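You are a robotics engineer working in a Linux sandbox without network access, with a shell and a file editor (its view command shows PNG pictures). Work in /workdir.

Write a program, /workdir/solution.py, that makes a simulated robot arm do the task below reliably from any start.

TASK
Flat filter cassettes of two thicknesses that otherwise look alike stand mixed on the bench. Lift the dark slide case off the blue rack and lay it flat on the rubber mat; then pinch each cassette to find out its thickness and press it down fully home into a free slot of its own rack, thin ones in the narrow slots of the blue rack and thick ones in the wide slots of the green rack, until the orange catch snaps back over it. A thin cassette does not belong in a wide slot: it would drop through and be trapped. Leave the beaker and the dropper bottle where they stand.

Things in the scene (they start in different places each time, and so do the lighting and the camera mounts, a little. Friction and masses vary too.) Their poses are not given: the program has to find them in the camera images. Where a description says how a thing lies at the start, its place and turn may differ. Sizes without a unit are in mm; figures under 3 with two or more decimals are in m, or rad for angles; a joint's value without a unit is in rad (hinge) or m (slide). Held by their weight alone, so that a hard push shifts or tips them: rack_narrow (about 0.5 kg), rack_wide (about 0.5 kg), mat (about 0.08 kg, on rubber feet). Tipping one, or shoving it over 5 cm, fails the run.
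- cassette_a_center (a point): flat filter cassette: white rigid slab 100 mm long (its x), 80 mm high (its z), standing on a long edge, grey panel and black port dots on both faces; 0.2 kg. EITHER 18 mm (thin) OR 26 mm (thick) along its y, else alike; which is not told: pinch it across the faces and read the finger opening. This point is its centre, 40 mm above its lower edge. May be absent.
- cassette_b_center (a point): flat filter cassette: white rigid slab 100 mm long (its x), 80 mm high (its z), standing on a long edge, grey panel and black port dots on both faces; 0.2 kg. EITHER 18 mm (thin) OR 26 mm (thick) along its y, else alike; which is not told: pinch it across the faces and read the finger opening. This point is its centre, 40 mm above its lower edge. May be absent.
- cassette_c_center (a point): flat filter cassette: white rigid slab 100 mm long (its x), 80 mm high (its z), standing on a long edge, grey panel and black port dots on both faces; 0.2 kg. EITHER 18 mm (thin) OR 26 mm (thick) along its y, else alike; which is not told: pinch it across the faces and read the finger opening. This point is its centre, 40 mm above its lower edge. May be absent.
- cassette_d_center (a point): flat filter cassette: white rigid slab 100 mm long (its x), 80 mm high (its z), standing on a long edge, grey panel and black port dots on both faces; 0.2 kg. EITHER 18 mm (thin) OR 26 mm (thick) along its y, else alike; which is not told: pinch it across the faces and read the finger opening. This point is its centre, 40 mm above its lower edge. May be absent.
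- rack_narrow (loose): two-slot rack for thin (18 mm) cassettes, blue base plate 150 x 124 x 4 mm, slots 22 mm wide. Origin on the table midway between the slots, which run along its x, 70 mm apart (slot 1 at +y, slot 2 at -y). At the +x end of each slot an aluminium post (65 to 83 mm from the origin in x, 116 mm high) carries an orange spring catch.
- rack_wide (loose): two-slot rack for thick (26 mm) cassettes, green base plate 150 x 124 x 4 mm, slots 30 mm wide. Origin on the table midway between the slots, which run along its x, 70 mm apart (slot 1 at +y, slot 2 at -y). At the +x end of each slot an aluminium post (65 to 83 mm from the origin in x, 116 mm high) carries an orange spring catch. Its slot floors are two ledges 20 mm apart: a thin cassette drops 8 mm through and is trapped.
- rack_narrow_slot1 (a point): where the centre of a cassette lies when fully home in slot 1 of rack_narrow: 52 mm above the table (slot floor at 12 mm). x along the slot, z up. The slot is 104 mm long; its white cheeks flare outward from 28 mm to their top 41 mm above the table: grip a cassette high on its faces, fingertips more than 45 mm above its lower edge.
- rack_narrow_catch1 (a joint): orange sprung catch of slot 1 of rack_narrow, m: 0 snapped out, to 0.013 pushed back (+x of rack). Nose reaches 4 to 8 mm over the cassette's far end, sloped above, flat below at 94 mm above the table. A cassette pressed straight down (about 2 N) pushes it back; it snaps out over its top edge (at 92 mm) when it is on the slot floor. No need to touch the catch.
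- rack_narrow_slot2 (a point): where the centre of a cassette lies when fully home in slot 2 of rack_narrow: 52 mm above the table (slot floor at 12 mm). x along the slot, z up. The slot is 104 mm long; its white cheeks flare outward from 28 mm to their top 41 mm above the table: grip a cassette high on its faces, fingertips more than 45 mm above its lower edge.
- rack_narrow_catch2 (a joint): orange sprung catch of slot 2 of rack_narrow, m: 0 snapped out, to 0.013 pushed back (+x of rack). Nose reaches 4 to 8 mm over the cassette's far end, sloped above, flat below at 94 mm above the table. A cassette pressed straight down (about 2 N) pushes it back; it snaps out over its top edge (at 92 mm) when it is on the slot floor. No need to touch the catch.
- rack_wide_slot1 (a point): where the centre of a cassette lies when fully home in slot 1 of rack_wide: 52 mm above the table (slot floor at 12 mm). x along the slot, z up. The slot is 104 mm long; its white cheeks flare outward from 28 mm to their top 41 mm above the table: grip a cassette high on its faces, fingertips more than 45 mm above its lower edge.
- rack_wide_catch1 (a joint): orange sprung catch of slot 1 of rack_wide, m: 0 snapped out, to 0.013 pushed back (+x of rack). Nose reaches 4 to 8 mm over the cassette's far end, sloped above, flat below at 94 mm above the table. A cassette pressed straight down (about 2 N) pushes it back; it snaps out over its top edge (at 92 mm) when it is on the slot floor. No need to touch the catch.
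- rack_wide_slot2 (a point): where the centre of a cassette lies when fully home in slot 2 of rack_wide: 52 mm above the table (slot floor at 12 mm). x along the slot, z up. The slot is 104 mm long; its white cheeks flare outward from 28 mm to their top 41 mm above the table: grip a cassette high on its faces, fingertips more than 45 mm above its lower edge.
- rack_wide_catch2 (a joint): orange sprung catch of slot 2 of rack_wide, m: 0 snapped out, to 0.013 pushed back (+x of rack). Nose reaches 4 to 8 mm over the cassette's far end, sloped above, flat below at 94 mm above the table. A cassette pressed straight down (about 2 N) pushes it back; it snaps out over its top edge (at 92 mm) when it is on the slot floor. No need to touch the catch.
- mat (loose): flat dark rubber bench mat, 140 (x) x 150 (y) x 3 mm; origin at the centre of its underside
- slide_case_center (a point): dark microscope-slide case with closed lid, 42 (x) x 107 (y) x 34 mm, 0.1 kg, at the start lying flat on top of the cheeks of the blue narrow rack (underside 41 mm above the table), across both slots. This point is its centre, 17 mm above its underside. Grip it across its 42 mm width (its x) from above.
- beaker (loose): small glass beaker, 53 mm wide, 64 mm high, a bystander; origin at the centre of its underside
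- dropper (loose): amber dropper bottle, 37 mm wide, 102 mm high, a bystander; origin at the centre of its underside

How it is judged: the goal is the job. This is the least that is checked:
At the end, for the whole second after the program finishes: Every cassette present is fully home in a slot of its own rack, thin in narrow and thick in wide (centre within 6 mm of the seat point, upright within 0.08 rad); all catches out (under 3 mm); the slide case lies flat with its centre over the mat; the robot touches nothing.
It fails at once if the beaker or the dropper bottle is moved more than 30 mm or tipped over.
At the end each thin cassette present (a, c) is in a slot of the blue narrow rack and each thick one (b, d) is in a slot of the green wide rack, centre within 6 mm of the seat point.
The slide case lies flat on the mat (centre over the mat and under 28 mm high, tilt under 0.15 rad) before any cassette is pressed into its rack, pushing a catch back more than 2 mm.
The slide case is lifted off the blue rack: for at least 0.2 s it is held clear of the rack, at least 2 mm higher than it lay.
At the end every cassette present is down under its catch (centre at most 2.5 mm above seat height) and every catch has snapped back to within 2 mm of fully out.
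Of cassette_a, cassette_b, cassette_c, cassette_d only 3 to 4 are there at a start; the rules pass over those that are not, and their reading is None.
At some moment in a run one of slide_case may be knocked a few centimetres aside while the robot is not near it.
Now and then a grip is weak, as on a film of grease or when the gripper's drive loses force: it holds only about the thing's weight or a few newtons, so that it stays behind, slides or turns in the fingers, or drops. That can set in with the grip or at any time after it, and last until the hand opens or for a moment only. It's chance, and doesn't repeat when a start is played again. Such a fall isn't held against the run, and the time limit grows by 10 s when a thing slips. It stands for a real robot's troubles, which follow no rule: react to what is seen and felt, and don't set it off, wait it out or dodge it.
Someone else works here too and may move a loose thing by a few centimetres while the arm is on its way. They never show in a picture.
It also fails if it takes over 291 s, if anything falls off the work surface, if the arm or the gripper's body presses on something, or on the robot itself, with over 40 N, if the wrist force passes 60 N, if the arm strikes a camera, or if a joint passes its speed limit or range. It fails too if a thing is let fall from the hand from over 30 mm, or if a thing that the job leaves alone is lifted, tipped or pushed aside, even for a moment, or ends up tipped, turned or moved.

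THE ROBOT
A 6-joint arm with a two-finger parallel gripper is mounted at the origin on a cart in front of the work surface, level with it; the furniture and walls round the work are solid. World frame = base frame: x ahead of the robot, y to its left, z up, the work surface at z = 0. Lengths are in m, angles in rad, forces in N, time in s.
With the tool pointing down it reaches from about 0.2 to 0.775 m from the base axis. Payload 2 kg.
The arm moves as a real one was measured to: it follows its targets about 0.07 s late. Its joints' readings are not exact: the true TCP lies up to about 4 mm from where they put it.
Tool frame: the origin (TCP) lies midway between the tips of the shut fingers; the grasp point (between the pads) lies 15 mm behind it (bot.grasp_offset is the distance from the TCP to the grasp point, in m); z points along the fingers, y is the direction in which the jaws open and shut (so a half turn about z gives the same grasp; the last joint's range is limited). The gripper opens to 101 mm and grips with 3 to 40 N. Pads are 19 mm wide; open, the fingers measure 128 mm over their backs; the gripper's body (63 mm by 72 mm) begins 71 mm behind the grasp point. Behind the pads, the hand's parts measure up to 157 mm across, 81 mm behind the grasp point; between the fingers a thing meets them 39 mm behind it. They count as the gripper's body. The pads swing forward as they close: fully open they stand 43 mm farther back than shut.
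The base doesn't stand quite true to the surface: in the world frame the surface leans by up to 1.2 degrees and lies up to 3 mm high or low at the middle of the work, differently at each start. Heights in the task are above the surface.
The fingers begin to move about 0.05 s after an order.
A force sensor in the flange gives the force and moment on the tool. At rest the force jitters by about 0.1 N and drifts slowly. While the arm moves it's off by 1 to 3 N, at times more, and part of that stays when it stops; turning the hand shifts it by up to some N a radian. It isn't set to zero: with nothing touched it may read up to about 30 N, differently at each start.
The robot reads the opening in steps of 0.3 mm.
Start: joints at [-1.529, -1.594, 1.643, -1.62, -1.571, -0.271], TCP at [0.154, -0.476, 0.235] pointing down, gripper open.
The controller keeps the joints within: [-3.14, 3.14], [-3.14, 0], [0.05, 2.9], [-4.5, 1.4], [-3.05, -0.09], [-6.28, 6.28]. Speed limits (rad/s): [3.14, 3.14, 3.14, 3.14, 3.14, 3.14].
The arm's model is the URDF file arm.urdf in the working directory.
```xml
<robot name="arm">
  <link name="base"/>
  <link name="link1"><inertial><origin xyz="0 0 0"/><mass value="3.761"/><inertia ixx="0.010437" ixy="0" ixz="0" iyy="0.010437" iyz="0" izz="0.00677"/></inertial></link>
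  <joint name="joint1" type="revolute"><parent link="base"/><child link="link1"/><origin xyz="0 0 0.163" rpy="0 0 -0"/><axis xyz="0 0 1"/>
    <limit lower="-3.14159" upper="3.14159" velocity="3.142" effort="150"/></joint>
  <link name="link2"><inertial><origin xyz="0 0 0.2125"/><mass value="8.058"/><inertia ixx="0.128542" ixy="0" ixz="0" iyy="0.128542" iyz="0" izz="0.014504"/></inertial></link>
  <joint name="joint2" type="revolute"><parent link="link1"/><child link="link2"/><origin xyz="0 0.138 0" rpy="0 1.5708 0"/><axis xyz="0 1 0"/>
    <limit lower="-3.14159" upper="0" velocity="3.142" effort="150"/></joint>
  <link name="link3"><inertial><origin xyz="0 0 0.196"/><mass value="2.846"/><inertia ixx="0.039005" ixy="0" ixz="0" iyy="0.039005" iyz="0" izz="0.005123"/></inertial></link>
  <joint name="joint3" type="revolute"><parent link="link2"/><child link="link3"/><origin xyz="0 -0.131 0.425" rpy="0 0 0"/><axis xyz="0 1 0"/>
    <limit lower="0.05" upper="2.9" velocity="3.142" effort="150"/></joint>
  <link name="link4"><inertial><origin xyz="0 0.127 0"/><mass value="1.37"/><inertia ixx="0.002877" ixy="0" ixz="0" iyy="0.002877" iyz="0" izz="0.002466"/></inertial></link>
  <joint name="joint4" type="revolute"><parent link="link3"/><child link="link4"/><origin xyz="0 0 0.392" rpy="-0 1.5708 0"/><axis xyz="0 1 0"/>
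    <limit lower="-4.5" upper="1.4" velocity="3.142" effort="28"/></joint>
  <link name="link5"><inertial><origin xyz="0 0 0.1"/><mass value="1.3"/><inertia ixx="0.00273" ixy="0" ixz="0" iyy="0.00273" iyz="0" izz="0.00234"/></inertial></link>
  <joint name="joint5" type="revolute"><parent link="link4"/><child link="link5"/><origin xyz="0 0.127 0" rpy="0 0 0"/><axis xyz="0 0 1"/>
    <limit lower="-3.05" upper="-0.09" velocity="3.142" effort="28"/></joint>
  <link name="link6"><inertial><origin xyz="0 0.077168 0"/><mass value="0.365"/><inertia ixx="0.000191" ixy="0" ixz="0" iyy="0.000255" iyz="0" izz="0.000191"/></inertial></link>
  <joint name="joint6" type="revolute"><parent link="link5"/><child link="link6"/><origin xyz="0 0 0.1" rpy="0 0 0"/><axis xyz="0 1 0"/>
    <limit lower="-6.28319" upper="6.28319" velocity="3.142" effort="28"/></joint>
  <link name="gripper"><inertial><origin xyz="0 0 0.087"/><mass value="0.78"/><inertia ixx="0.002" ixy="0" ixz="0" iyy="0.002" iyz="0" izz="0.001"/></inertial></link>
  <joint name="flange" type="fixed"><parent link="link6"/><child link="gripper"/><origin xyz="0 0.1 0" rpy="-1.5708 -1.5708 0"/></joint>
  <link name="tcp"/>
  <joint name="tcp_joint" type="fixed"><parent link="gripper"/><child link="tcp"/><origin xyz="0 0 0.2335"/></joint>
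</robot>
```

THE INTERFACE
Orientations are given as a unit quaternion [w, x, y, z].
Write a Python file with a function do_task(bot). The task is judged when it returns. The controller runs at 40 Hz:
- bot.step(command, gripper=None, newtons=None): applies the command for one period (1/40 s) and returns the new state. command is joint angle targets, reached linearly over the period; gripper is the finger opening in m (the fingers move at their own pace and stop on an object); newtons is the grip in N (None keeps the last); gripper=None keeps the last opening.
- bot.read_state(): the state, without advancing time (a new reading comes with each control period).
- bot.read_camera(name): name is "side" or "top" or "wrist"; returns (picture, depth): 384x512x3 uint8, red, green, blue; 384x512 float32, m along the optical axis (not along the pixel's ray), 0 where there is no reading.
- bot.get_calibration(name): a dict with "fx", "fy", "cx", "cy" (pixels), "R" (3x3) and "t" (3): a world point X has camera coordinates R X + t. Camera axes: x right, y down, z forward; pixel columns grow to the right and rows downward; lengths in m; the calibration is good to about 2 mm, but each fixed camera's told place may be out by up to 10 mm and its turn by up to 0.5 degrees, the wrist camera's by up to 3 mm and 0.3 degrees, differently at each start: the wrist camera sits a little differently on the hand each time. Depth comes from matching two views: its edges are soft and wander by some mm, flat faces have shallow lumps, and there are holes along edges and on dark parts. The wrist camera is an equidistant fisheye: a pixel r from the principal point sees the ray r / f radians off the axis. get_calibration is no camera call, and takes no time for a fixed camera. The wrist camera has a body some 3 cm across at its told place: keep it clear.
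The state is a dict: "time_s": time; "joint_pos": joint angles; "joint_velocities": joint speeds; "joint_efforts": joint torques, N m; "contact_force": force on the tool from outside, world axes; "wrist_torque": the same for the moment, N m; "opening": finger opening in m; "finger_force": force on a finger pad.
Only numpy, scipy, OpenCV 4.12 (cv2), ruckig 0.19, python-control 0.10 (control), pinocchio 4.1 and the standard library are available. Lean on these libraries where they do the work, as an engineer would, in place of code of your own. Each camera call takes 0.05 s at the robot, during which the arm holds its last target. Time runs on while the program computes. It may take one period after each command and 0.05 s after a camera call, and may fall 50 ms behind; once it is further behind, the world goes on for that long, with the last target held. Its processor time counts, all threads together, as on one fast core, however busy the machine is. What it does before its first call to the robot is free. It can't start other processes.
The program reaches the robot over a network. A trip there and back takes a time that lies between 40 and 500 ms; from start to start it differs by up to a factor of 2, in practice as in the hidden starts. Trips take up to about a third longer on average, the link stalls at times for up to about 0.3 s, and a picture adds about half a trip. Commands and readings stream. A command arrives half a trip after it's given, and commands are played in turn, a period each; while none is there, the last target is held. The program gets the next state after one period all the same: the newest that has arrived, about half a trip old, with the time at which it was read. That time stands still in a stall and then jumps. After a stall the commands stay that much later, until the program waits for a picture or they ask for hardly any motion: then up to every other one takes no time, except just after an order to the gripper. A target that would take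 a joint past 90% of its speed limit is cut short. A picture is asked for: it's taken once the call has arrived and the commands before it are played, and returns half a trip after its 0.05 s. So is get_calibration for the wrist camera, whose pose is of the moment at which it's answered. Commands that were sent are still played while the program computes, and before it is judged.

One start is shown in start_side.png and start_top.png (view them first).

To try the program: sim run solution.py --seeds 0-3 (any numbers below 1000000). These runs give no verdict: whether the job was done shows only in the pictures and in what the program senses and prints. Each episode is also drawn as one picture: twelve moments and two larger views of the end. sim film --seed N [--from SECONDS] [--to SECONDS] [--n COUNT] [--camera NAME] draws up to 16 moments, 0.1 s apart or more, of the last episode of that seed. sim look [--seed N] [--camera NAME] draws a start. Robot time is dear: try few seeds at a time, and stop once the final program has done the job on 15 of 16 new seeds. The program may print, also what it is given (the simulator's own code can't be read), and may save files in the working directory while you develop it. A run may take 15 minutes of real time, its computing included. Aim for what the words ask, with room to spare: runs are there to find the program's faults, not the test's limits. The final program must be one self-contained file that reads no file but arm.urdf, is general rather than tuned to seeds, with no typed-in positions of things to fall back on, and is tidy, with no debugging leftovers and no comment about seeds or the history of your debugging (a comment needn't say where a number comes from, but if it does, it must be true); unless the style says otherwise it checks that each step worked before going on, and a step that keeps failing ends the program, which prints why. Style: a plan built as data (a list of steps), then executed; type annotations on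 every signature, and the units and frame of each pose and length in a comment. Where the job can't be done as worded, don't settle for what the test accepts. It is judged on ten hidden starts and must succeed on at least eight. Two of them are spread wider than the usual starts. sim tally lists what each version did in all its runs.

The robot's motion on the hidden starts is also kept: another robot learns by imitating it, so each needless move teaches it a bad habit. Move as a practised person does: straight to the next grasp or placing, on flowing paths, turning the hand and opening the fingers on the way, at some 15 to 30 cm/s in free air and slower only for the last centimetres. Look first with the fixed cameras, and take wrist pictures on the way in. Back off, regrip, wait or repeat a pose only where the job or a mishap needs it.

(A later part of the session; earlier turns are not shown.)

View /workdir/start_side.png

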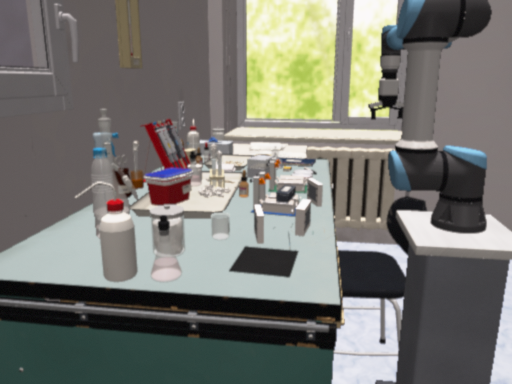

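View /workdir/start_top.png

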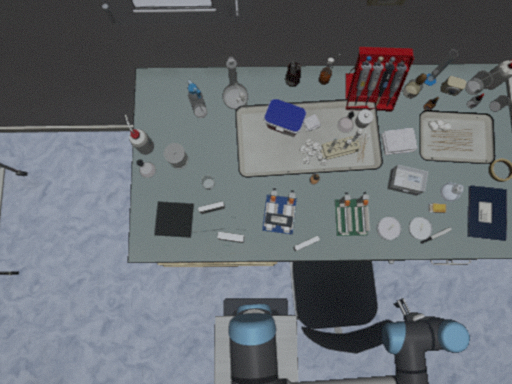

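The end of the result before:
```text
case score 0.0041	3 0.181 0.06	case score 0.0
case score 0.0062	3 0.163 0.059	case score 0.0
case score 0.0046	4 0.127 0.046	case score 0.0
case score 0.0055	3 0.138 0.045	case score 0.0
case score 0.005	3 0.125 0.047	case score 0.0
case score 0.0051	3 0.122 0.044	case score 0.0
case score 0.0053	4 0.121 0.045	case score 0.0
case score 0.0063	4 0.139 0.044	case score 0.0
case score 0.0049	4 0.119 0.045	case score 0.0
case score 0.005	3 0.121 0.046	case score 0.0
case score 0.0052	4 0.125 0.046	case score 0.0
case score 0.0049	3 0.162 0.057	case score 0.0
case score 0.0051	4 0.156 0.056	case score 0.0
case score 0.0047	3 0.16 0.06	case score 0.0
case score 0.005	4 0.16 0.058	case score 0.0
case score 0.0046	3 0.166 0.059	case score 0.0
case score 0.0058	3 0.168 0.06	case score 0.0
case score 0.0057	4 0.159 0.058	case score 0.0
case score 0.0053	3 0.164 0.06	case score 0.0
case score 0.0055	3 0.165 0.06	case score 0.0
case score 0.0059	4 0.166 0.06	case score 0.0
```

```bash
cd /workdir; sed -i 's/best\[1\] < 0.0035/best[1] < 0.0025/' solution.py
cat > dev/topple.py <<'E'
import sys;sys.path[:0]=['/workdir','/workdir/dev']
import logged,solution as S,numpy as np
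from solution import pose,Waypoint
def topple(job):
    c=job.cassettes[S.nearest(job.cassettes,job.arm.hand)]
    top,view=job.look(S.facing(c,0),0.0,job.see_cassette)
    others=[*job.racks.values(),*[k for k in job.cassettes if k is not c]]
    sd=max((1,-1),key=lambda s:min(S.distance(top@pose(y=.06*s),o) for o in others)+.5*min(0,(top@pose(y=.09*s))[0,3]-.4))
    job.arm.move([Waypoint(top@pose(y=-.035*sd,z=.03),.15),Waypoint(top@pose(y=-.035*sd,z=-.012),.1),Waypoint(top@pose(y=.015*sd,z=-.012),.06),Waypoint(top@pose(y=.015*sd,z=.05),.15)])
def plan(n): return [S.LIFT_CASE,S.LAY_CASE,S.Step('topple',topple),S.PINCH,S.CARRY,S.PRESS]
def do_task(bot):
    S.make_plan=plan;logged.do_task(bot)
E
sim run dev/logged.py --seeds 5,7,9,10 2>&1 | cut -c1-200;  sim run dev/topple.py --seeds 4,9
```

```text
seed 5: ran (51.53 s, 1.0 s of it while the program computed)
  peaks (forces smoothed over 0.04 s; joint_speed as a share of its limit): {'wrist_N': 20.98, 'joint_speed': 0.5}; upsets: ['slide_case knocked at 21.4 s']
  printed:
    case score 0.0047
    0.0 take the slide case
      reach 0.064 0.0 0
      pinch 0.04158 15.4
    5.2 lay the slide case on the mat
      lid [-0.0007 -0.0002  0.0287  0.      0.0039  0.    ] [ 0.5881 -0.2629  0.0372 -1.4475  0.0041  0.0015]
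    9.2 pinch a cassette
      reach 0.046 0.0 0
      pinch 0.02574 13.3
    12.7 carry the cassette to its rack
      held [-0.0001  0.0004  0.0338  0.0018  0.007   0.0027]
    15.8 glance at the slide case
    case score 0.0064
      case on mat [-0.     0.002]
    15.8 press the cassette home
      seat [-0.0001 -0.0002  0.0023] proud 0.0008 lean 0.002 catch 0.0001
    18.6 glance at the slide case
    case score 0.0068
      case on mat [ 0. -0.]
    18.6 pinch a cassette
      reach 0.046 -0.0 0
      pinch 0.01782 13.9
    21.9 carry the cassette to its rack
    At 23 s, trying again to carry the cassette to its rack: it slipped out of the fingers.
    22.9 pinch a cassette
      reach 0.046 0.0 0
      pinch 0.01782 13.7
    25.4 carry the cassette to its rack
      held [-0.0019  0.0001  0.0331 -0.0001 -0.0027  0.0006]
    27.4 press the cassette home
      seat [ 0.0001  0.0003 -0.0024] proud 0.0009 lean 0.005 catch 0.0001
    30.2 glance at the slide case
    case score 0.0055
      case on mat [ 0.081 -0.005]
    At 30 s, trying again to glance at the slide case: the case has been knocked aside.
    30.2 take the slide case
    At 33 s, trying again to take the slide case: there is no room for the fingers.
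    32.6 take the slide case
    At 33 s, trying again to take the slide case: there is no room for the fingers.
    33.5 take the slide case
    At 34 s, trying again to take the slide case: there is no room for the fingers.
    34.2 take the slide case
      reach 0.054 -0.02 13
      pinch 0.04158 13.7
    36.6 lay the slide case on the mat
      lid [ 0.0193 -0.0001  0.0259  0.      0.1103  0.    ] [ 0.5881 -0.2615  0.0372  1.5176 -0.0006 -0.0028]
    40.4 glance at the slide case
    40.4 pinch a cassette
      reach 0.046 0.0 0
      pinch 0.01782 13.5
    44.5 carry the cassette to its rack
      held [-0.001   0.0001  0.033   0.0004  0.0182  0.0004]
    46.4 press the cassette home
      seat [-0.0003  0.0004  0.001 ] proud 0.0007 lean 0.001 catch -0.0001
    48.9 withdraw
    49.8 check that no cassette is left
    49.8 check that the slide case is on the mat
    case score 0.0064
      case on mat [-0.003  0.   ]
    Done: 3 cassettes are home and the slide case is on the mat.
    log 34942
seed 7: ran (40.44 s, 0.96 s of it while the program computed)
  peaks (forces smoothed over 0.04 s; joint_speed as a share of its limit): {'wrist_N': 22.39, 'joint_speed': 0.58}; upsets: ['slide_case knocked at 14.6 s']
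  printed:
    case score 0.0055
    0.0 take the slide case
      reach 0.064 -0.0 0
      pinch 0.04158 16.1
    5.7 lay the slide case on the mat
      lid [0.     0.0015 0.0286 0.     0.0028 0.    ] [ 0.5857 -0.1219  0.037  -1.695   0.0018  0.002 ]
    10.3 pinch a cassette
      reach 0.046 0.0 0
      pinch 0.02574 16.7
    13.8 carry the cassette to its rack
      held [-0.0003  0.0016  0.0329  0.0014  0.0083 -0.0001]
    16.4 glance at the slide case
    case score 0.0063
      case on mat [-0.052  0.02 ]
    16.4 press the cassette home
      seat [ 0.0008  0.0012 -0.0047] proud 0.0009 lean 0.001 catch -0.0003
    19.4 glance at the slide case
    case score 0.0062
      case on mat [-0.052  0.02 ]
    19.4 pinch a cassette
      reach 0.046 0.0 0
      pinch 0.01749 16.4
    23.6 carry the cassette to its rack
      held [-0.0003  0.0017  0.033   0.0002  0.0074 -0.0005]
    25.7 press the cassette home
      seat [ 0.0004 -0.0008  0.0084] proud 0.0008 lean 0.003 catch -0.0001
    28.5 glance at the slide case
    case score 0.0064
      case on mat [-0.052  0.02 ]
    28.5 pinch a cassette
      reach 0.046 0.0 0
      pinch 0.02574 17.2
    32.1 carry the cassette to its rack
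      held [0.0004 0.0016 0.0327 0.0021 0.0083 0.0003]
    35.0 press the cassette home
      seat [0.0001 0.0005 0.0007] proud 0.0009 lean 0.003 catch -0.0003
    37.8 withdraw
    38.6 check that no cassette is left
    38.6 check that the slide case is on the mat
    case score 0.0064
      case on mat [-0.053  0.02 ]
    Done: 3 cassettes are home and the slide case is on the mat.
    log 72422
seed 9: ran (49.09 s, 1.11 s of it while the program computed)
  peaks (forces smoothed over 0.04 s; joint_speed as a share of its limit): {'wrist_N': 22.11, 'joint_speed': 0.55}; upsets: ['cassette_a was moved 22 mm at 18.0 s', 'slide_case knocked at 43.1 s']
  printed:
    case score 0.0056
    0.0 take the slide case
      reach 0.064 0.0 0
      pinch 0.04158 15.7
    5.1 lay the slide case on the mat
      lid [-0.0007 -0.0002  0.0233  0.      0.0034  0.    ] [ 0.4613  0.3674  0.0351 -1.3746 -0.0073  0.0136]
    9.7 pinch a cassette
      reach 0.046 0.0 0
      pinch 0.02574 13.4
    13.3 carry the cassette to its rack
      held [-0.0006 -0.0001  0.032   0.0015  0.0074  0.0015]
    16.5 glance at the slide case
    case score 0.0061
      case on mat [0.004 0.001]
    16.5 press the cassette home
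      seat [ 0.0004  0.0009 -0.0031] proud 0.0003 lean 0.001 catch 0.0003
    19.6 glance at the slide case
    case score 0.0058
      case on mat [ 0.002 -0.002]
    19.6 pinch a cassette
      reach 0.046 -0.0 0
      pinch 0.01782 13.9
    23.1 carry the cassette to its rack
      held [-0.0011  0.      0.0321  0.0006  0.0052  0.0003]
    25.1 press the cassette home
      seat [-0.0002 -0.0004  0.0091] proud -0.0001 lean 0.005 catch 0.0001
    27.9 glance at the slide case
    case score 0.0058
      case on mat [-0.002 -0.003]
    27.9 pinch a cassette
      reach 0.046 0.0 0
      pinch 0.01782 12.9
    31.4 carry the cassette to its rack
      held [-0.0012  0.0001  0.0322 -0.0002  0.0084  0.0011]
    33.3 press the cassette home
      seat [-0.0006  0.0003 -0.0038] proud 0.0000 lean 0.002 catch 0.0003
    35.9 glance at the slide case
    case score 0.006
      case on mat [0.004 0.001]
    35.9 pinch a cassette
      reach 0.046 -0.0 0
      pinch 0.02574 13.6
    39.3 carry the cassette to its rack
      held [-0.0012  0.0002  0.032  -0.0008  0.0068 -0.0008]
    42.4 press the cassette home
      seat [-0.0002  0.0005  0.0036] proud 0.0003 lean 0.003 catch 0.0003
    46.5 withdraw
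    47.4 check that no cassette is left
    47.4 check that the slide case is on the mat
    case score 0.0069
      case on mat [-0.036 -0.045]
    Done: 4 cassettes are home and the slide case is on the mat.
    log 30375
seed 10: ran (42.54 s, 1.08 s of it while the program computed)
  peaks (forces smoothed over 0.04 s; joint_speed as a share of its limit): {'wrist_N': 16.46, 'joint_speed': 0.61}
  printed:
    case score 0.0046
    0.0 take the slide case
      reach 0.064 0.0 0
      pinch 0.04158 16.0
    6.1 lay the slide case on the mat
      lid [-0.0004  0.0027  0.0283  0.      0.0033  0.    ] [ 0.6381  0.0017  0.0362 -1.8699 -0.0041  0.0005]
    10.7 pinch a cassette
      reach 0.046 0.0 0
      pinch 0.01749 17.8
    14.3 carry the cassette to its rack
      held [-0.001   0.0032  0.0326  0.0011  0.0042  0.0002]
    16.8 glance at the slide case
    case score 0.0058
      case on mat [-0.009 -0.   ]
    16.8 press the cassette home
      seat [ 0.0003 -0.0015  0.0083] proud 0.0003 lean 0.003 catch 0.0001
    19.5 glance at the slide case
    case score 0.0058
      case on mat [-0.004 -0.003]
    19.5 pinch a cassette
      reach 0.046 0.0 0
      pinch 0.01749 18.5
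    22.8 carry the cassette to its rack
    At 24 s, trying again to carry the cassette to its rack: it slipped out of the fingers.
    23.8 pinch a cassette
      reach 0.046 0.0 0
      pinch 0.01749 18.2
    26.5 carry the cassette to its rack
      held [-0.0011  0.0031  0.0323  0.0005  0.0034  0.0002]
    28.4 press the cassette home
      seat [ 0.     -0.0006 -0.0023] proud 0.0003 lean 0.003 catch 0.0001
    31.0 glance at the slide case
    case score 0.0065
      case on mat [-0.001 -0.003]
    31.0 pinch a cassette
      reach 0.046 0.0 0
      pinch 0.02574 13.3
    35.5 carry the cassette to its rack
      held [-0.0008  0.003   0.0321  0.0001  0.0043 -0.0004]
    37.3 press the cassette home
      seat [-0.0002  0.0005 -0.0017] proud 0.0004 lean 0.001 catch 0.0003
    40.0 withdraw
    40.9 check that no cassette is left
    40.9 check that the slide case is on the mat
    case score 0.0055
      case on mat [-0.005  0.001]
    Done: 3 cassettes are home and the slide case is on the mat.
    log 76947
seed 5 drawn, picture: /workdir/pics/film_35_5.png
seed 7 drawn, picture: /workdir/pics/film_35_7.png
seed 9 drawn, picture: /workdir/pics/film_35_9.png
seed 10 drawn, picture: /workdir/pics/film_35_10.png
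4 run
seed 4: ran (33.35 s, 1.05 s of it while the program computed)
  peaks (forces smoothed over 0.04 s; joint_speed as a share of its limit): {'wrist_N': 21.62, 'joint_speed': 0.62}
  printed:
    case score 0.0059
    0.0 take the slide case
      reach 0.064 -0.0 0
      pinch 0.04158 16.3
    6.3 lay the slide case on the mat
    At 7 s, trying again to lay the slide case on the mat: it slipped out of the fingers.
    7.2 take the slide case
      reach 0.064 0.0 0
      pinch 0.04158 16.2
    9.7 lay the slide case on the mat
      lid [-0.0005  0.0009  0.0283  0.      0.0041  0.    ] [ 0.6001 -0.0355  0.0369 -1.3231  0.0042  0.0007]
    14.5 topple
    At 17 s, trying again to topple: the cassette is not where it was.
    16.9 search the bench
    case score 0.0058
    19.1 topple
    At 22 s, trying again to topple: the cassette is not where it was.
    21.9 search the bench
    case score 0.0061
    24.0 topple
    At 27 s, trying again to topple: the cassette is not where it was.
    26.9 search the bench
    case score 0.0061
    29.1 topple
    Stopped: could not topple: the cassette is not where it was.
    log 73108
seed 9: ran (33.43 s, 0.83 s of it while the program computed)
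  peaks (forces smoothed over 0.04 s; joint_speed as a share of its limit): {'wrist_N': 23.59, 'joint_speed': 0.55}
  printed:
    case score 0.0056
    0.0 take the slide case
      reach 0.064 0.0 0
      pinch 0.04158 15.7
    5.2 lay the slide case on the mat
      lid [-0.0013 -0.0005  0.0281  0.      0.0014  0.    ] [ 0.4616  0.3672  0.0356 -1.3729 -0.006   0.0114]
    9.9 topple
    At 15 s, trying again to topple: it does not stay in one place.
    14.9 topple
    At 21 s, trying again to topple: it does not stay in one place.
    20.6 topple
    At 26 s, trying again to topple: it does not stay in one place.
    26.4 topple
    Stopped: could not topple: it does not stay in one place.
    log 30375
seed 4 drawn, picture: /workdir/pics/film_37_4.png
seed 9 drawn, picture: /workdir/pics/film_37_9.png
2 run
```

```bash
cd /workdir; python dev/pl.py 34942 20 41; python - <<'E'
import pickle,numpy as np
for tag,a,b in((34942,21.6,22.9),(76947,22.5,23.8),(73108,6,7.2),(30375,43.5,46.5)):
    cal,log,p=pickle.load(open(f'/workdir/data/run_{tag}.pkl','rb'))
    print(tag,' '.join(f"{s['time_s']:.2f}:{s['finger_force']:.1f}/{s['opening']*1e3:.0f}/{s['contact_force'][2]:.0f}" for q,g,n,s in log[::(3 if tag==30375 else 1)] if a<s['time_s']<b))
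E
```

View /workdir/pics/v2.png

```text
34942 21.62:0.0/45/-3 21.63:0.0/43/-3 21.67:0.0/39/-3 21.68:0.0/37/-3 21.71:0.0/34/-3 21.73:0.0/30/-3 21.76:0.0/27/-3 21.78:0.0/24/-3 21.81:0.0/21/-3 21.83:6.1/18/5 21.86:14.1/18/-1 21.88:13.8/18/-2 21.91:13.9/18/-2 21.93:13.9/18/-2 21.96:13.9/18/-2 21.99:13.9/18/-2 22.02:13.9/18/-2 22.04:13.9/18/-2 22.06:11.1/18/-4 22.08:8.3/18/-4 22.11:7.5/18/-4 22.12:7.2/18/-4 22.14:7.0/18/-4 22.18:6.8/18/-4 22.20:6.8/18/-5 22.23:6.8/18/-5 22.26:6.4/18/-5 22.28:5.7/18/-5 22.32:5.8/18/-6 22.33:6.2/18/-5 22.36:6.0/18/-4 22.37:6.0/18/-5 22.41:5.8/17/-4 22.43:0.0/14/-4 22.45:0.0/11/-4 22.48:0.0/4/-3 22.51:0.0/1/-3 22.54:0.0/0/-4 22.56:0.0/0/-4 22.59:0.0/0/-3 22.61:0.0/-0/-3 22.63:0.0/-0/-3 22.66:0.0/-0/-3 22.68:0.0/-0/-3 22.71:0.0/-0/-3 22.74:0.0/-0/-3 22.76:0.0/-0/-2 22.78:0.0/-0/-2 22.79:0.0/-0/-2 22.83:0.0/-0/-3 22.86:0.0/-0/-3 22.88:0.0/-0/-3
76947 22.52:0.0/37/15 22.54:0.0/34/15 22.57:0.0/30/15 22.59:0.0/27/15 22.62:0.6/24/16 22.65:0.5/20/16 22.66:5.0/19/18 22.69:18.5/17/13 22.73:18.5/17/15 22.74:18.5/17/14 22.76:18.5/17/14 22.77:18.5/17/14 22.82:18.5/17/14 22.83:18.5/17/14 22.87:18.5/17/14 22.89:18.5/17/14 22.91:18.5/17/14 22.94:18.4/17/13 22.98:18.2/17/12 22.99:18.2/17/12 23.02:18.2/17/11 23.05:18.2/17/11 23.07:18.2/17/11 23.10:18.2/17/11 23.12:18.2/17/10 23.14:18.2/17/11 23.17:18.2/17/11 23.19:18.2/17/10 23.23:18.2/17/11 23.24:18.2/17/11 23.27:18.4/17/13 23.29:17.5/17/13 23.32:13.6/17/15 23.34:12.2/17/14 23.36:12.0/17/14 23.39:0.0/11/14 23.42:0.0/6/15 23.44:0.0/1/15 23.47:0.0/0/15 23.48:0.0/0/15 23.52:0.0/0/16 23.54:0.0/0/16 23.57:0.0/-0/16 23.58:0.0/-0/16 23.62:0.0/-0/16 23.62:0.0/-0/16 23.67:0.0/-0/16 23.69:0.0/-0/16 23.72:0.0/-0/15 23.74:0.0/-0/15 23.77:0.0/-0/15 23.79:0.0/-0/15
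73108 6.01:0.0/64/-5 6.03:0.0/64/-5 6.05:0.0/63/-5 6.08:0.0/59/-5 6.11:0.0/56/-5 6.12:0.0/55/-6 6.14:0.0/51/-6 6.18:0.0/46/-5 6.20:0.0/44/-5 6.22:0.0/42/-5 6.24:16.3/42/-3 6.28:16.3/42/-4 6.30:16.3/42/-4 6.33:16.3/42/-4 6.36:16.3/42/-4 6.38:16.3/42/-4 6.40:16.3/42/-3 6.42:12.9/42/-5 6.44:7.3/42/-5 6.48:2.9/42/-5 6.51:2.5/42/-5 6.53:2.3/42/-5 6.55:2.2/42/-6 6.58:2.2/42/-6 6.60:2.1/42/-6 6.62:2.1/42/-7 6.64:2.0/42/-7 6.64:2.0/42/-7 6.64:2.0/42/-7 6.73:2.0/42/-5 6.75:2.0/42/-3 6.77:2.0/42/-4 6.81:0.0/40/-9 6.83:0.0/35/-9 6.85:0.0/31/-9 6.87:0.0/28/-8 6.91:0.0/20/-6 6.93:0.0/15/-4 6.95:0.0/12/-4 6.97:0.0/7/-5 7.01:0.0/1/-4 7.03:0.0/0/-5 7.06:0.0/0/-4 7.08:0.0/0/-4 7.10:0.0/0/-4 7.12:0.0/-0/-5 7.16:0.0/-0/-5 7.18:0.0/-0/-5
30375
```

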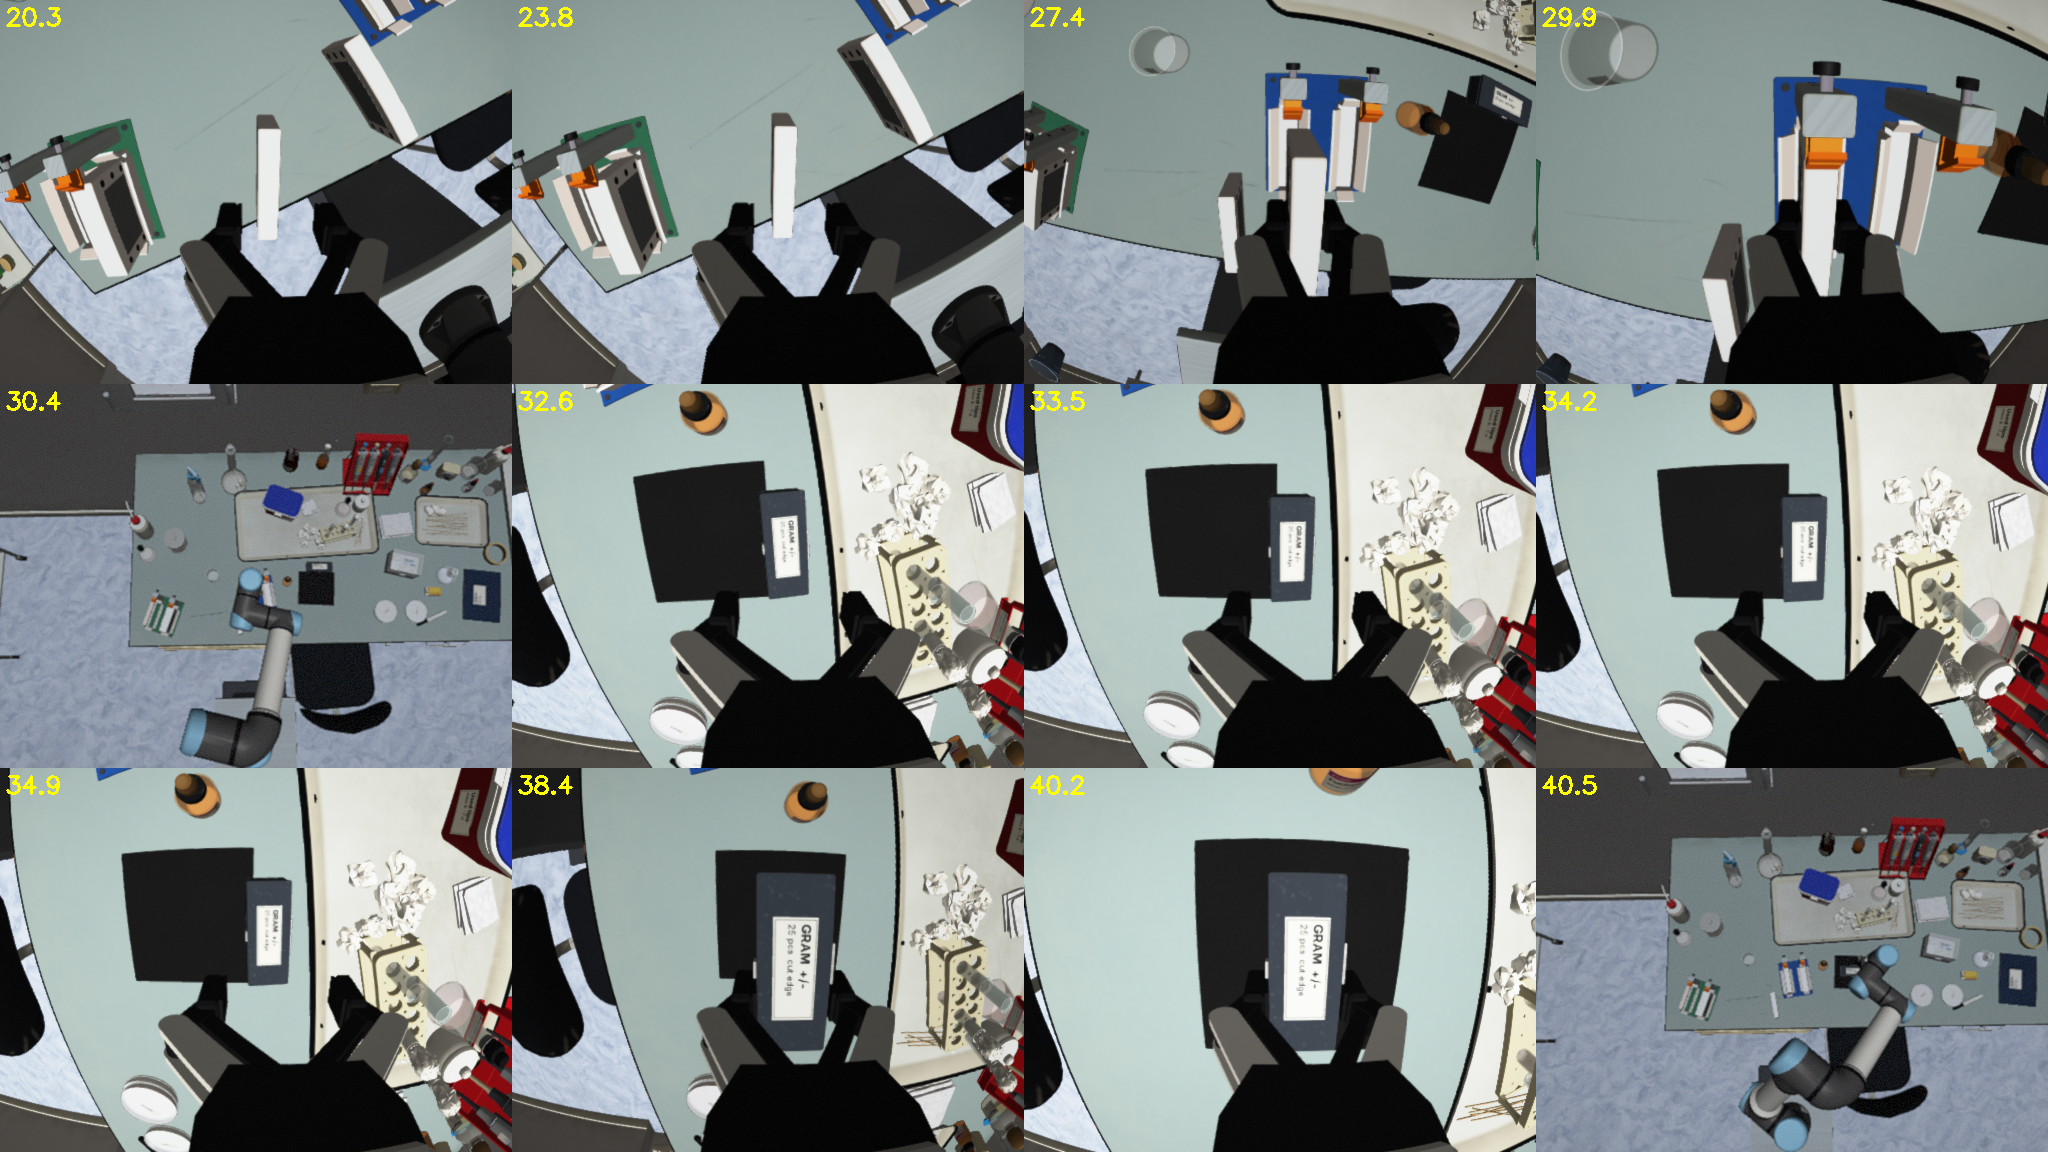

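```bash
cd /workdir; export OMP_NUM_THREADS=1 OPENBLAS_NUM_THREADS=1
PYTHONPATH=dev python - <<'E'
from ed import *
between('        They open less, or take it off','''        print('  reach''','''        Where a neighbour is in their way they open less, keep to one side, or take it shallower or off centre."""
        clouds = obstacles(view, top)
        fits = [(opening, 0.0), (width + 0.012, 0.0), (width + 0.012, 0.003), (width + 0.012, -0.003)]  # opening, y
        places = product((bite, bite - 0.011), (0.0, -0.012, 0.012, -0.024, 0.024), fits)
        for depth, x, (gap, y) in places:
            hand = top @ pose(x, y, -depth - setback(width))
            if is_clear(clouds, hand, gap):
                break
        else:
            raise StepFailed("there is no room for the fingers")
'''.replace("clouds","around"))
rep("coordinates(inverse(top) @ hand)[0].round(3), crowding(view, hand, gap))","depth, x, y)")
between('def crowding','class Relief','''def obstacles(view: View, near: Pose) -> Array:
    """Points (m, world frame) on the things around a pose, without the smear at their depth edges."""
    steady = cv2.morphologyEx(view.depth, cv2.MORPH_GRADIENT, np.ones((3, 3), np.uint8)) < 0.008
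    points = view.world[steady & view.between(0.01, POST_TOP + 0.005)]
    return points[np.linalg.norm(points[:, :2] - near[:2, 3], axis=1) < 0.11]


def is_clear(points: Array, hand: Pose, opening: float) -> bool:
    """Whether the fingers, at this opening (m), miss the points (m, world frame) on their way down to `hand`."""
    x, y, z = np.abs(apply(inverse(hand), points)[:, :2].T).tolist() + [0]
    return False


''')
between("    x, y, z = np.abs(apply",'class Relief','''    x, y, z = apply(inverse(hand), points).T
    above_tips = z - setback(opening)
    backs = opening / 2 + np.interp(above_tips, (0.022, 0.030, 0.045), (0.015, 0.023, 0.031))
    hits = (above_tips > -0.003) & (np.abs(x) < 0.016) & (np.abs(y) > opening / 2 - 0.001) & (np.abs(y) < backs)
    return np.count_nonzero(hits) < 15


''')
rep("if crowding(view, top @ grip, opening - 0.006) > 15:","if not is_clear(obstacles(view, top), top @ grip, opening):")
rep("from dataclasses import dataclass\n","from dataclasses import dataclass\nfrom itertools import product\n")
rep('''    return lids[nearest(lids, guess)]
''','''    lid = lids[nearest(lids, guess)]
    return lid if lean(lid, view.bench) > 0.12 else upright(view.bench, lid, height_in(view.bench, lid))
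''')
rep('''        self.arm.release(CASE_OPENING)

''','''        self.arm.release(CASE_OPENING)
        self.arm.mount = pose(y=-lid[1, 3]) @ self.arm.mount  # the jaws centre a load: this offset is the camera's

''')
between('    def check_case','    # -- the cassettes','''    def case_is_on_mat(self) -> bool:
        """Whether the top camera shows the case with its centre safely over the mat."""
        view = self.arm.top_view(self.correction)
        self.mat = find_mat(view, self.mat)
        self.case = find_case(view, self.case, [MAT_TOP + CASE_HEIGHT])
        print('  case on mat', (inverse(self.mat) @ self.case)[:2, 3].round(3))  #DBG
        return bool(inside((inverse(self.mat) @ self.case)[:3, 3], MAT, -0.012))

    def glance_at_case(self) -> list[Step]:
        """Have the case laid again if it has been knocked aside; let it pass while the arm hides the mat."""
        try:
            if self.case_is_on_mat():
                return []
        except NotSeen:
            return []
        return [LIFT_CASE, LAY_CASE] if self.arm.load is None else [PUT_BACK, LIFT_CASE, LAY_CASE, PINCH, CARRY]

    def check_case(self) -> list[Step]:
        return [] if self.case_is_on_mat() else [LIFT_CASE, LAY_CASE, WITHDRAW]

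''')
rep("from contextlib import suppress\n","")
rep("    action: Callable[[Job], None]\n","    action: Callable[[Job], list[Step] | None]  # may return further steps, to be taken next\n")
rep("            step.action(job)\n","            further = step.action(job) or []\n            todo.extendleft((extra, 0) for extra in reversed(further))\n")
rep('''            raise NotSeen("the cassette is not where it was")''','''            raise StepFailed("the cassette does not stand where it was", STAND_UP)''')
rep('''            raise StepFailed("the fallen cassette is not in sight")''','''            raise NotSeen("no fallen cassette is in sight")''')
rep('''    def stand_up(self) -> None:''','''    def stand_up(self) -> list[Step]:''')
rep('''            found, view = self.look(facing(guess, heading(self.racks[THIN])), None, self.see_fallen)
''','''            try:
                found, view = self.look(facing(guess, heading(self.arm.hand) / 2), FULL_OPENING, self.see_fallen)
            except NotSeen:
                return [SEARCH]
''')
rep('''< 0.005:
                return
''','''< 0.005:
                return []
''')
rep("        self.travel(pose(z=CLEARANCE + 0.01 - height_in","        print('  tip', on_end, round(face.height,4), round(face.length,4), round(face.width,4), room, turn, coordinates(top).round(3), coordinates(spot).round(3))  #DBG\n        self.travel(pose(z=CLEARANCE + 0.01 - height_in")
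save()
E
sed -i 's/S.facing(c,0),0.0,/S.facing(c,0),0.046,/; s/z=.03),.15),/z=.03),.15,0.0),Waypoint(top@pose(y=-.035*sd,z=.02),.03),/' dev/topple.py;  sim run dev/topple.py --seeds 4,9
```

```text
seed 4: ran (33.62 s, 0.37 s of it while the program computed)
  peaks (forces smoothed over 0.04 s; joint_speed as a share of its limit): {'wrist_N': 20.24, 'joint_speed': 0.72}
  printed:
    case score 0.0059
    0.0 take the slide case
      reach 0.064 0.023 0.0 0.0
      pinch 0.04158 16.4
    6.2 lay the slide case on the mat
      lid [-0.0001  0.0009  0.0283  0.      0.0037  0.    ] [ 0.6001 -0.0355  0.0369 -1.326   0.0039  0.0016]
    11.1 topple
    16.1 pinch a cassette
    At 17 s, trying again to pinch a cassette: the cassette has fallen over.
    17.0 stand the cassette up
      tip False 0.0263 0.0995 0.0787 [-0.07842539  0.01616928] 1.5707963267948966 [ 0.522 -0.183  0.031 -2.542 -0.013 -0.   ] [ 0.444 -0.025  0.005 -0.186  0.01  -0.009]
      pinch 0.07919999999999999 42.4
    At 30 s, trying again to stand the cassette up: there is no free place to stand the cassette.
    29.7 stand the cassette up
    At 31 s, trying again to stand the cassette up: there is no room to tip the cassette over.
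    30.5 stand the cassette up
    At 31 s, trying again to stand the cassette up: there is no room to tip the cassette over.
    31.3 stand the cassette up
    Stopped: could not stand the cassette up: there is no free place to stand the cassette.
    log 73108
seed 9: ran (21.37 s, 0.68 s of it while the program computed)
  peaks (forces smoothed over 0.04 s; joint_speed as a share of its limit): {'wrist_N': 19.69, 'joint_speed': 0.23}
  printed:
    case score 0.0056
    0.0 take the slide case
      reach 0.064 0.023 0.0 0.0
      pinch 0.04158 15.7
    5.1 lay the slide case on the mat
      lid [-0.0009 -0.0003  0.0281  0.      0.0058  0.    ] [ 0.4617  0.3672  0.0368 -1.3749  0.0022  0.0016]
    9.7 topple
    14.3 pinch a cassette
    At 15 s, trying again to pinch a cassette: the cassette has fallen over.
    15.2 stand the cassette up
    At 17 s, trying again to stand the cassette up: there is no room for the fingers.
    16.9 stand the cassette up
    At 18 s, trying again to stand the cassette up: there is no room for the fingers.
    17.8 stand the cassette up
    At 19 s, trying again to stand the cassette up: there is no room for the fingers.
    18.7 stand the cassette up
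    Stopped: could not stand the cassette up: there is no room for the fingers.
    log 30375
seed 4 drawn, picture: /workdir/pics/film_39_4.png
seed 9 drawn, picture: /workdir/pics/film_39_9.png
2 run
```

```bash
cd /workdir; python dev/pl.py 30375 16.5 18; cp pics/v2.png pics/v3.png; python dev/pl.py 73108 16 30.4; python -c "
import cv2,numpy as np
cv2.imwrite('pics/v.png',np.vstack([cv2.imread('pics/v2.png'),cv2.imread('pics/v3.png')]))"; sim film --seed 4 --from 18 --to 29 --n 16
```

View /workdir/pics/v.png

View /workdir/pics/part_3_4.png

```text
picture: /workdir/pics/part_3_4.png
```

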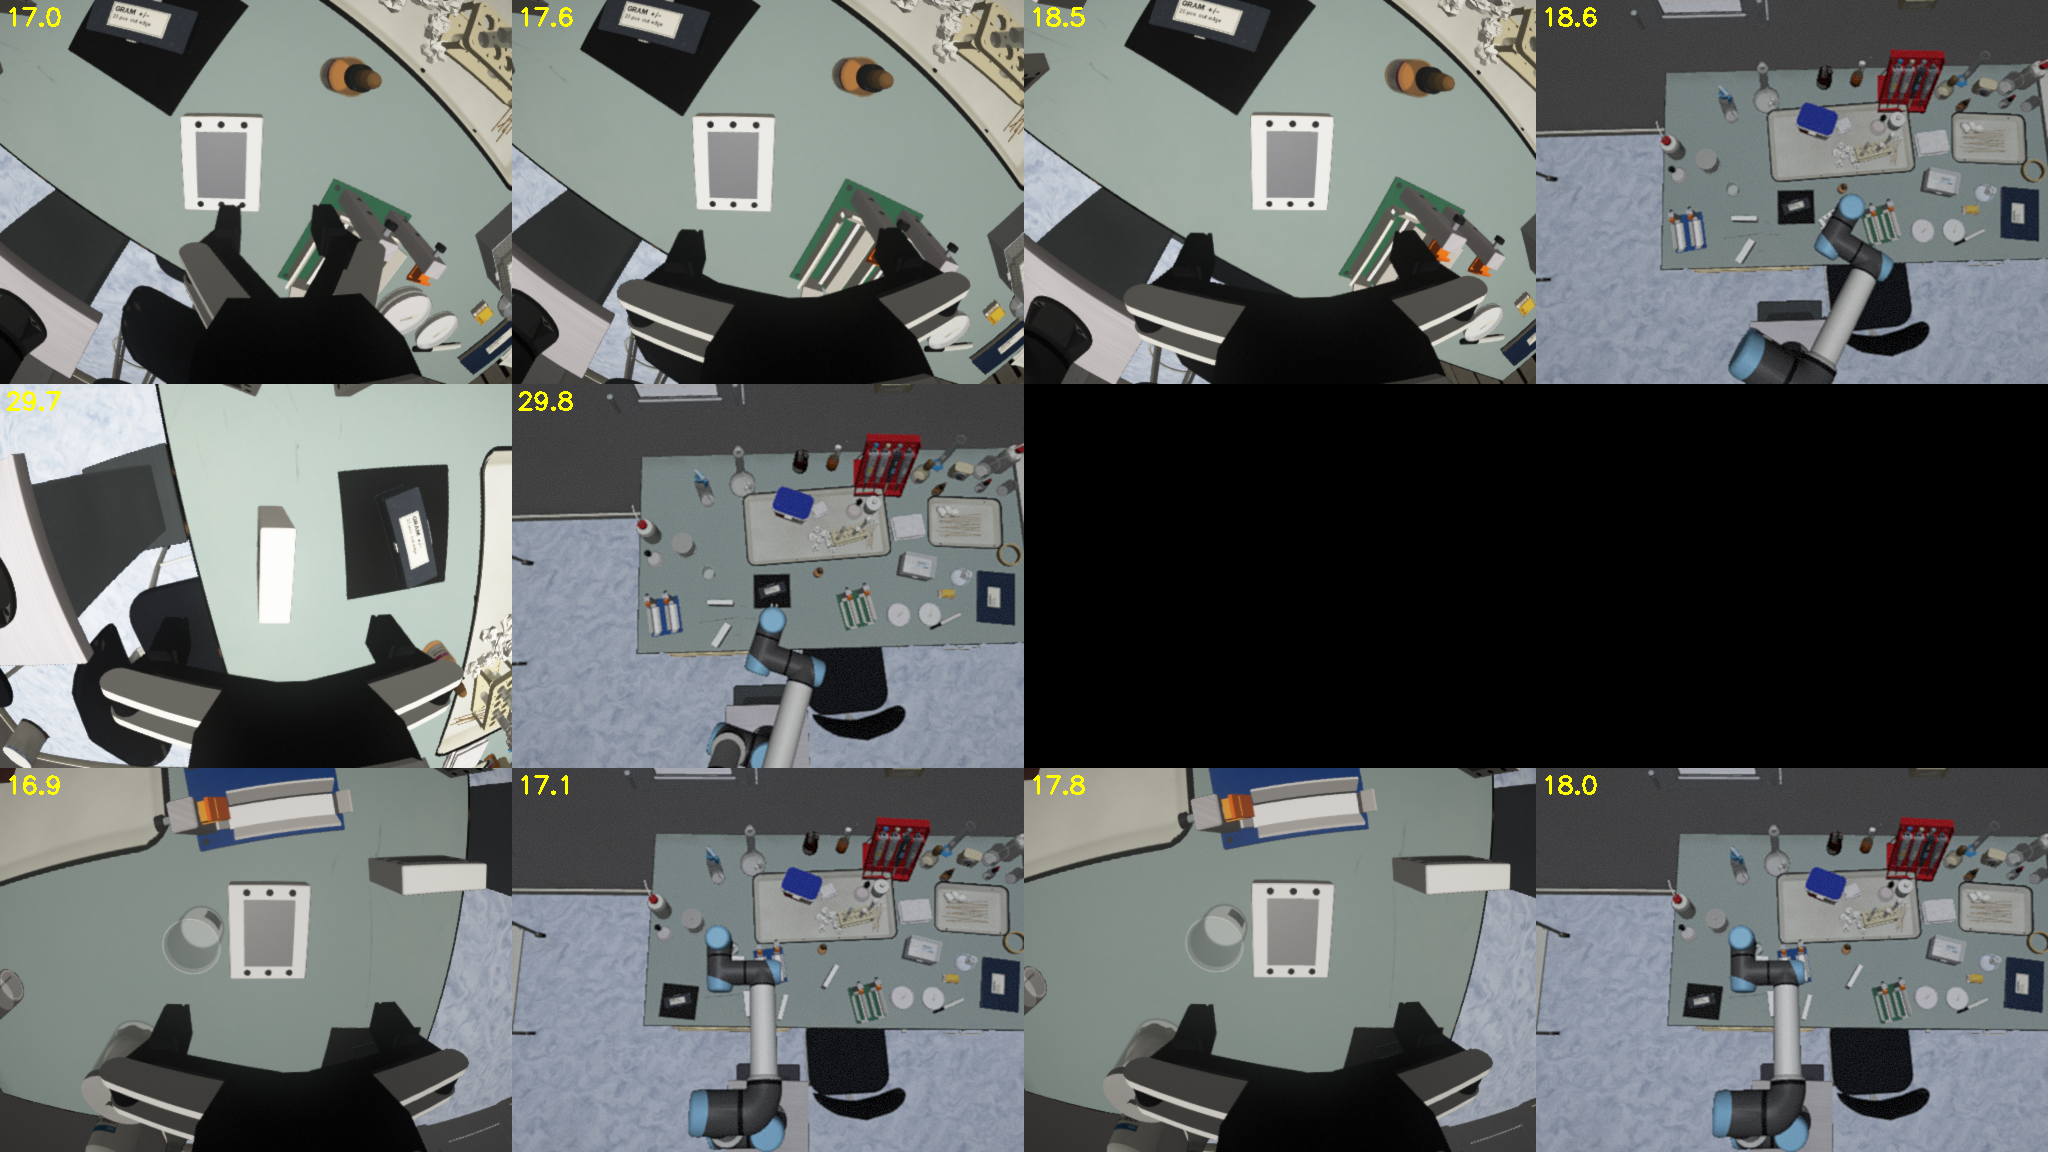

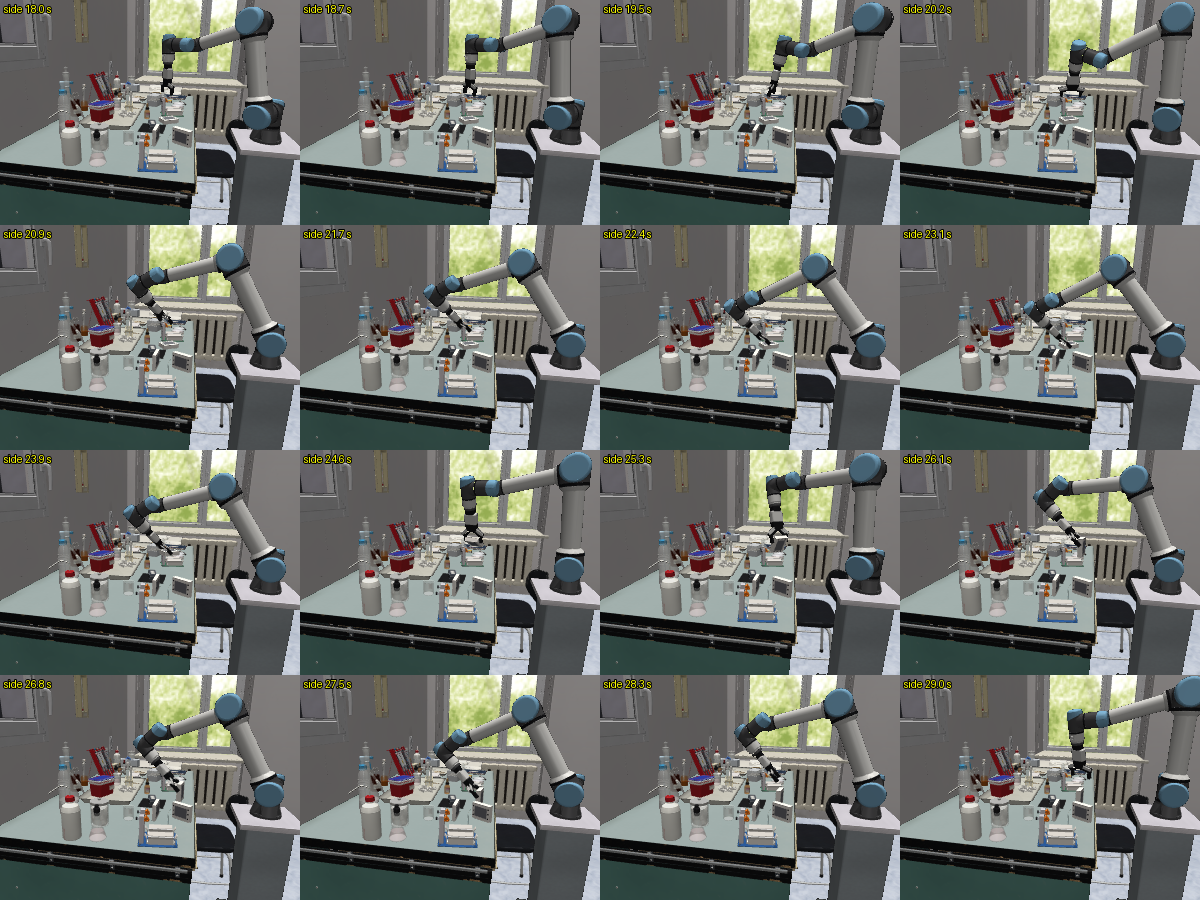

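```bash
cd /workdir; export OMP_NUM_THREADS=1 OPENBLAS_NUM_THREADS=1; cat > dev/rl.py <<'E'
from t1 import *
from tour import fk
def load(tag):
    cal,log,pics=pickle.load(open(f'data/run_{tag}.pkl','rb'))
    top=Camera(cal['top'],False);w=Camera(cal['wrist'],True);H=lambda q: fk(q)@pose(roll=np.pi)
    M=inverse(H(cal['wristq']))@w.told
    def view(t):
        n,im,dp,s=min(pics,key=lambda p:abs(p[3]['time_s']-t));h=H(s['joint_pos'])
        v=View(top,top.told,im,dp) if n=='top' else View(w,h@M,im,dp);v.hand=h;return v
    return view
if __name__=='__main__':
    import matplotlib; matplotlib.use('Agg'); import matplotlib.pyplot as plt
    view=load(73108);o,t,w=view(0),view(29.8),view(29.68)
    r=find_rack(o,'blue');c=pose(*(measure_rack(view(4),'blue',THIN,r)[:3,3]-r[:3,3]));print(c[:3,3])
    o,t=[View(v.camera,c@v.eye,v.picture,v.depth) for v in(o,t)]
    f=find_fallen(w)[0];R=Relief(w.bench,[o,t,w],f)
    fig,a=plt.subplots(2,1,figsize=(16,14));a[0].imshow(R.highest[290:420,130:350],vmin=-.01,vmax=.15,cmap='turbo');a[1].imshow(R.on_bench[290:420,130:350]);plt.tight_layout();plt.savefig('pics/v.png',dpi=80)
E
python dev/rl.py
```

View /workdir/pics/v.png

```text
[ 0.0069 -0.0034  0.0024]
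```

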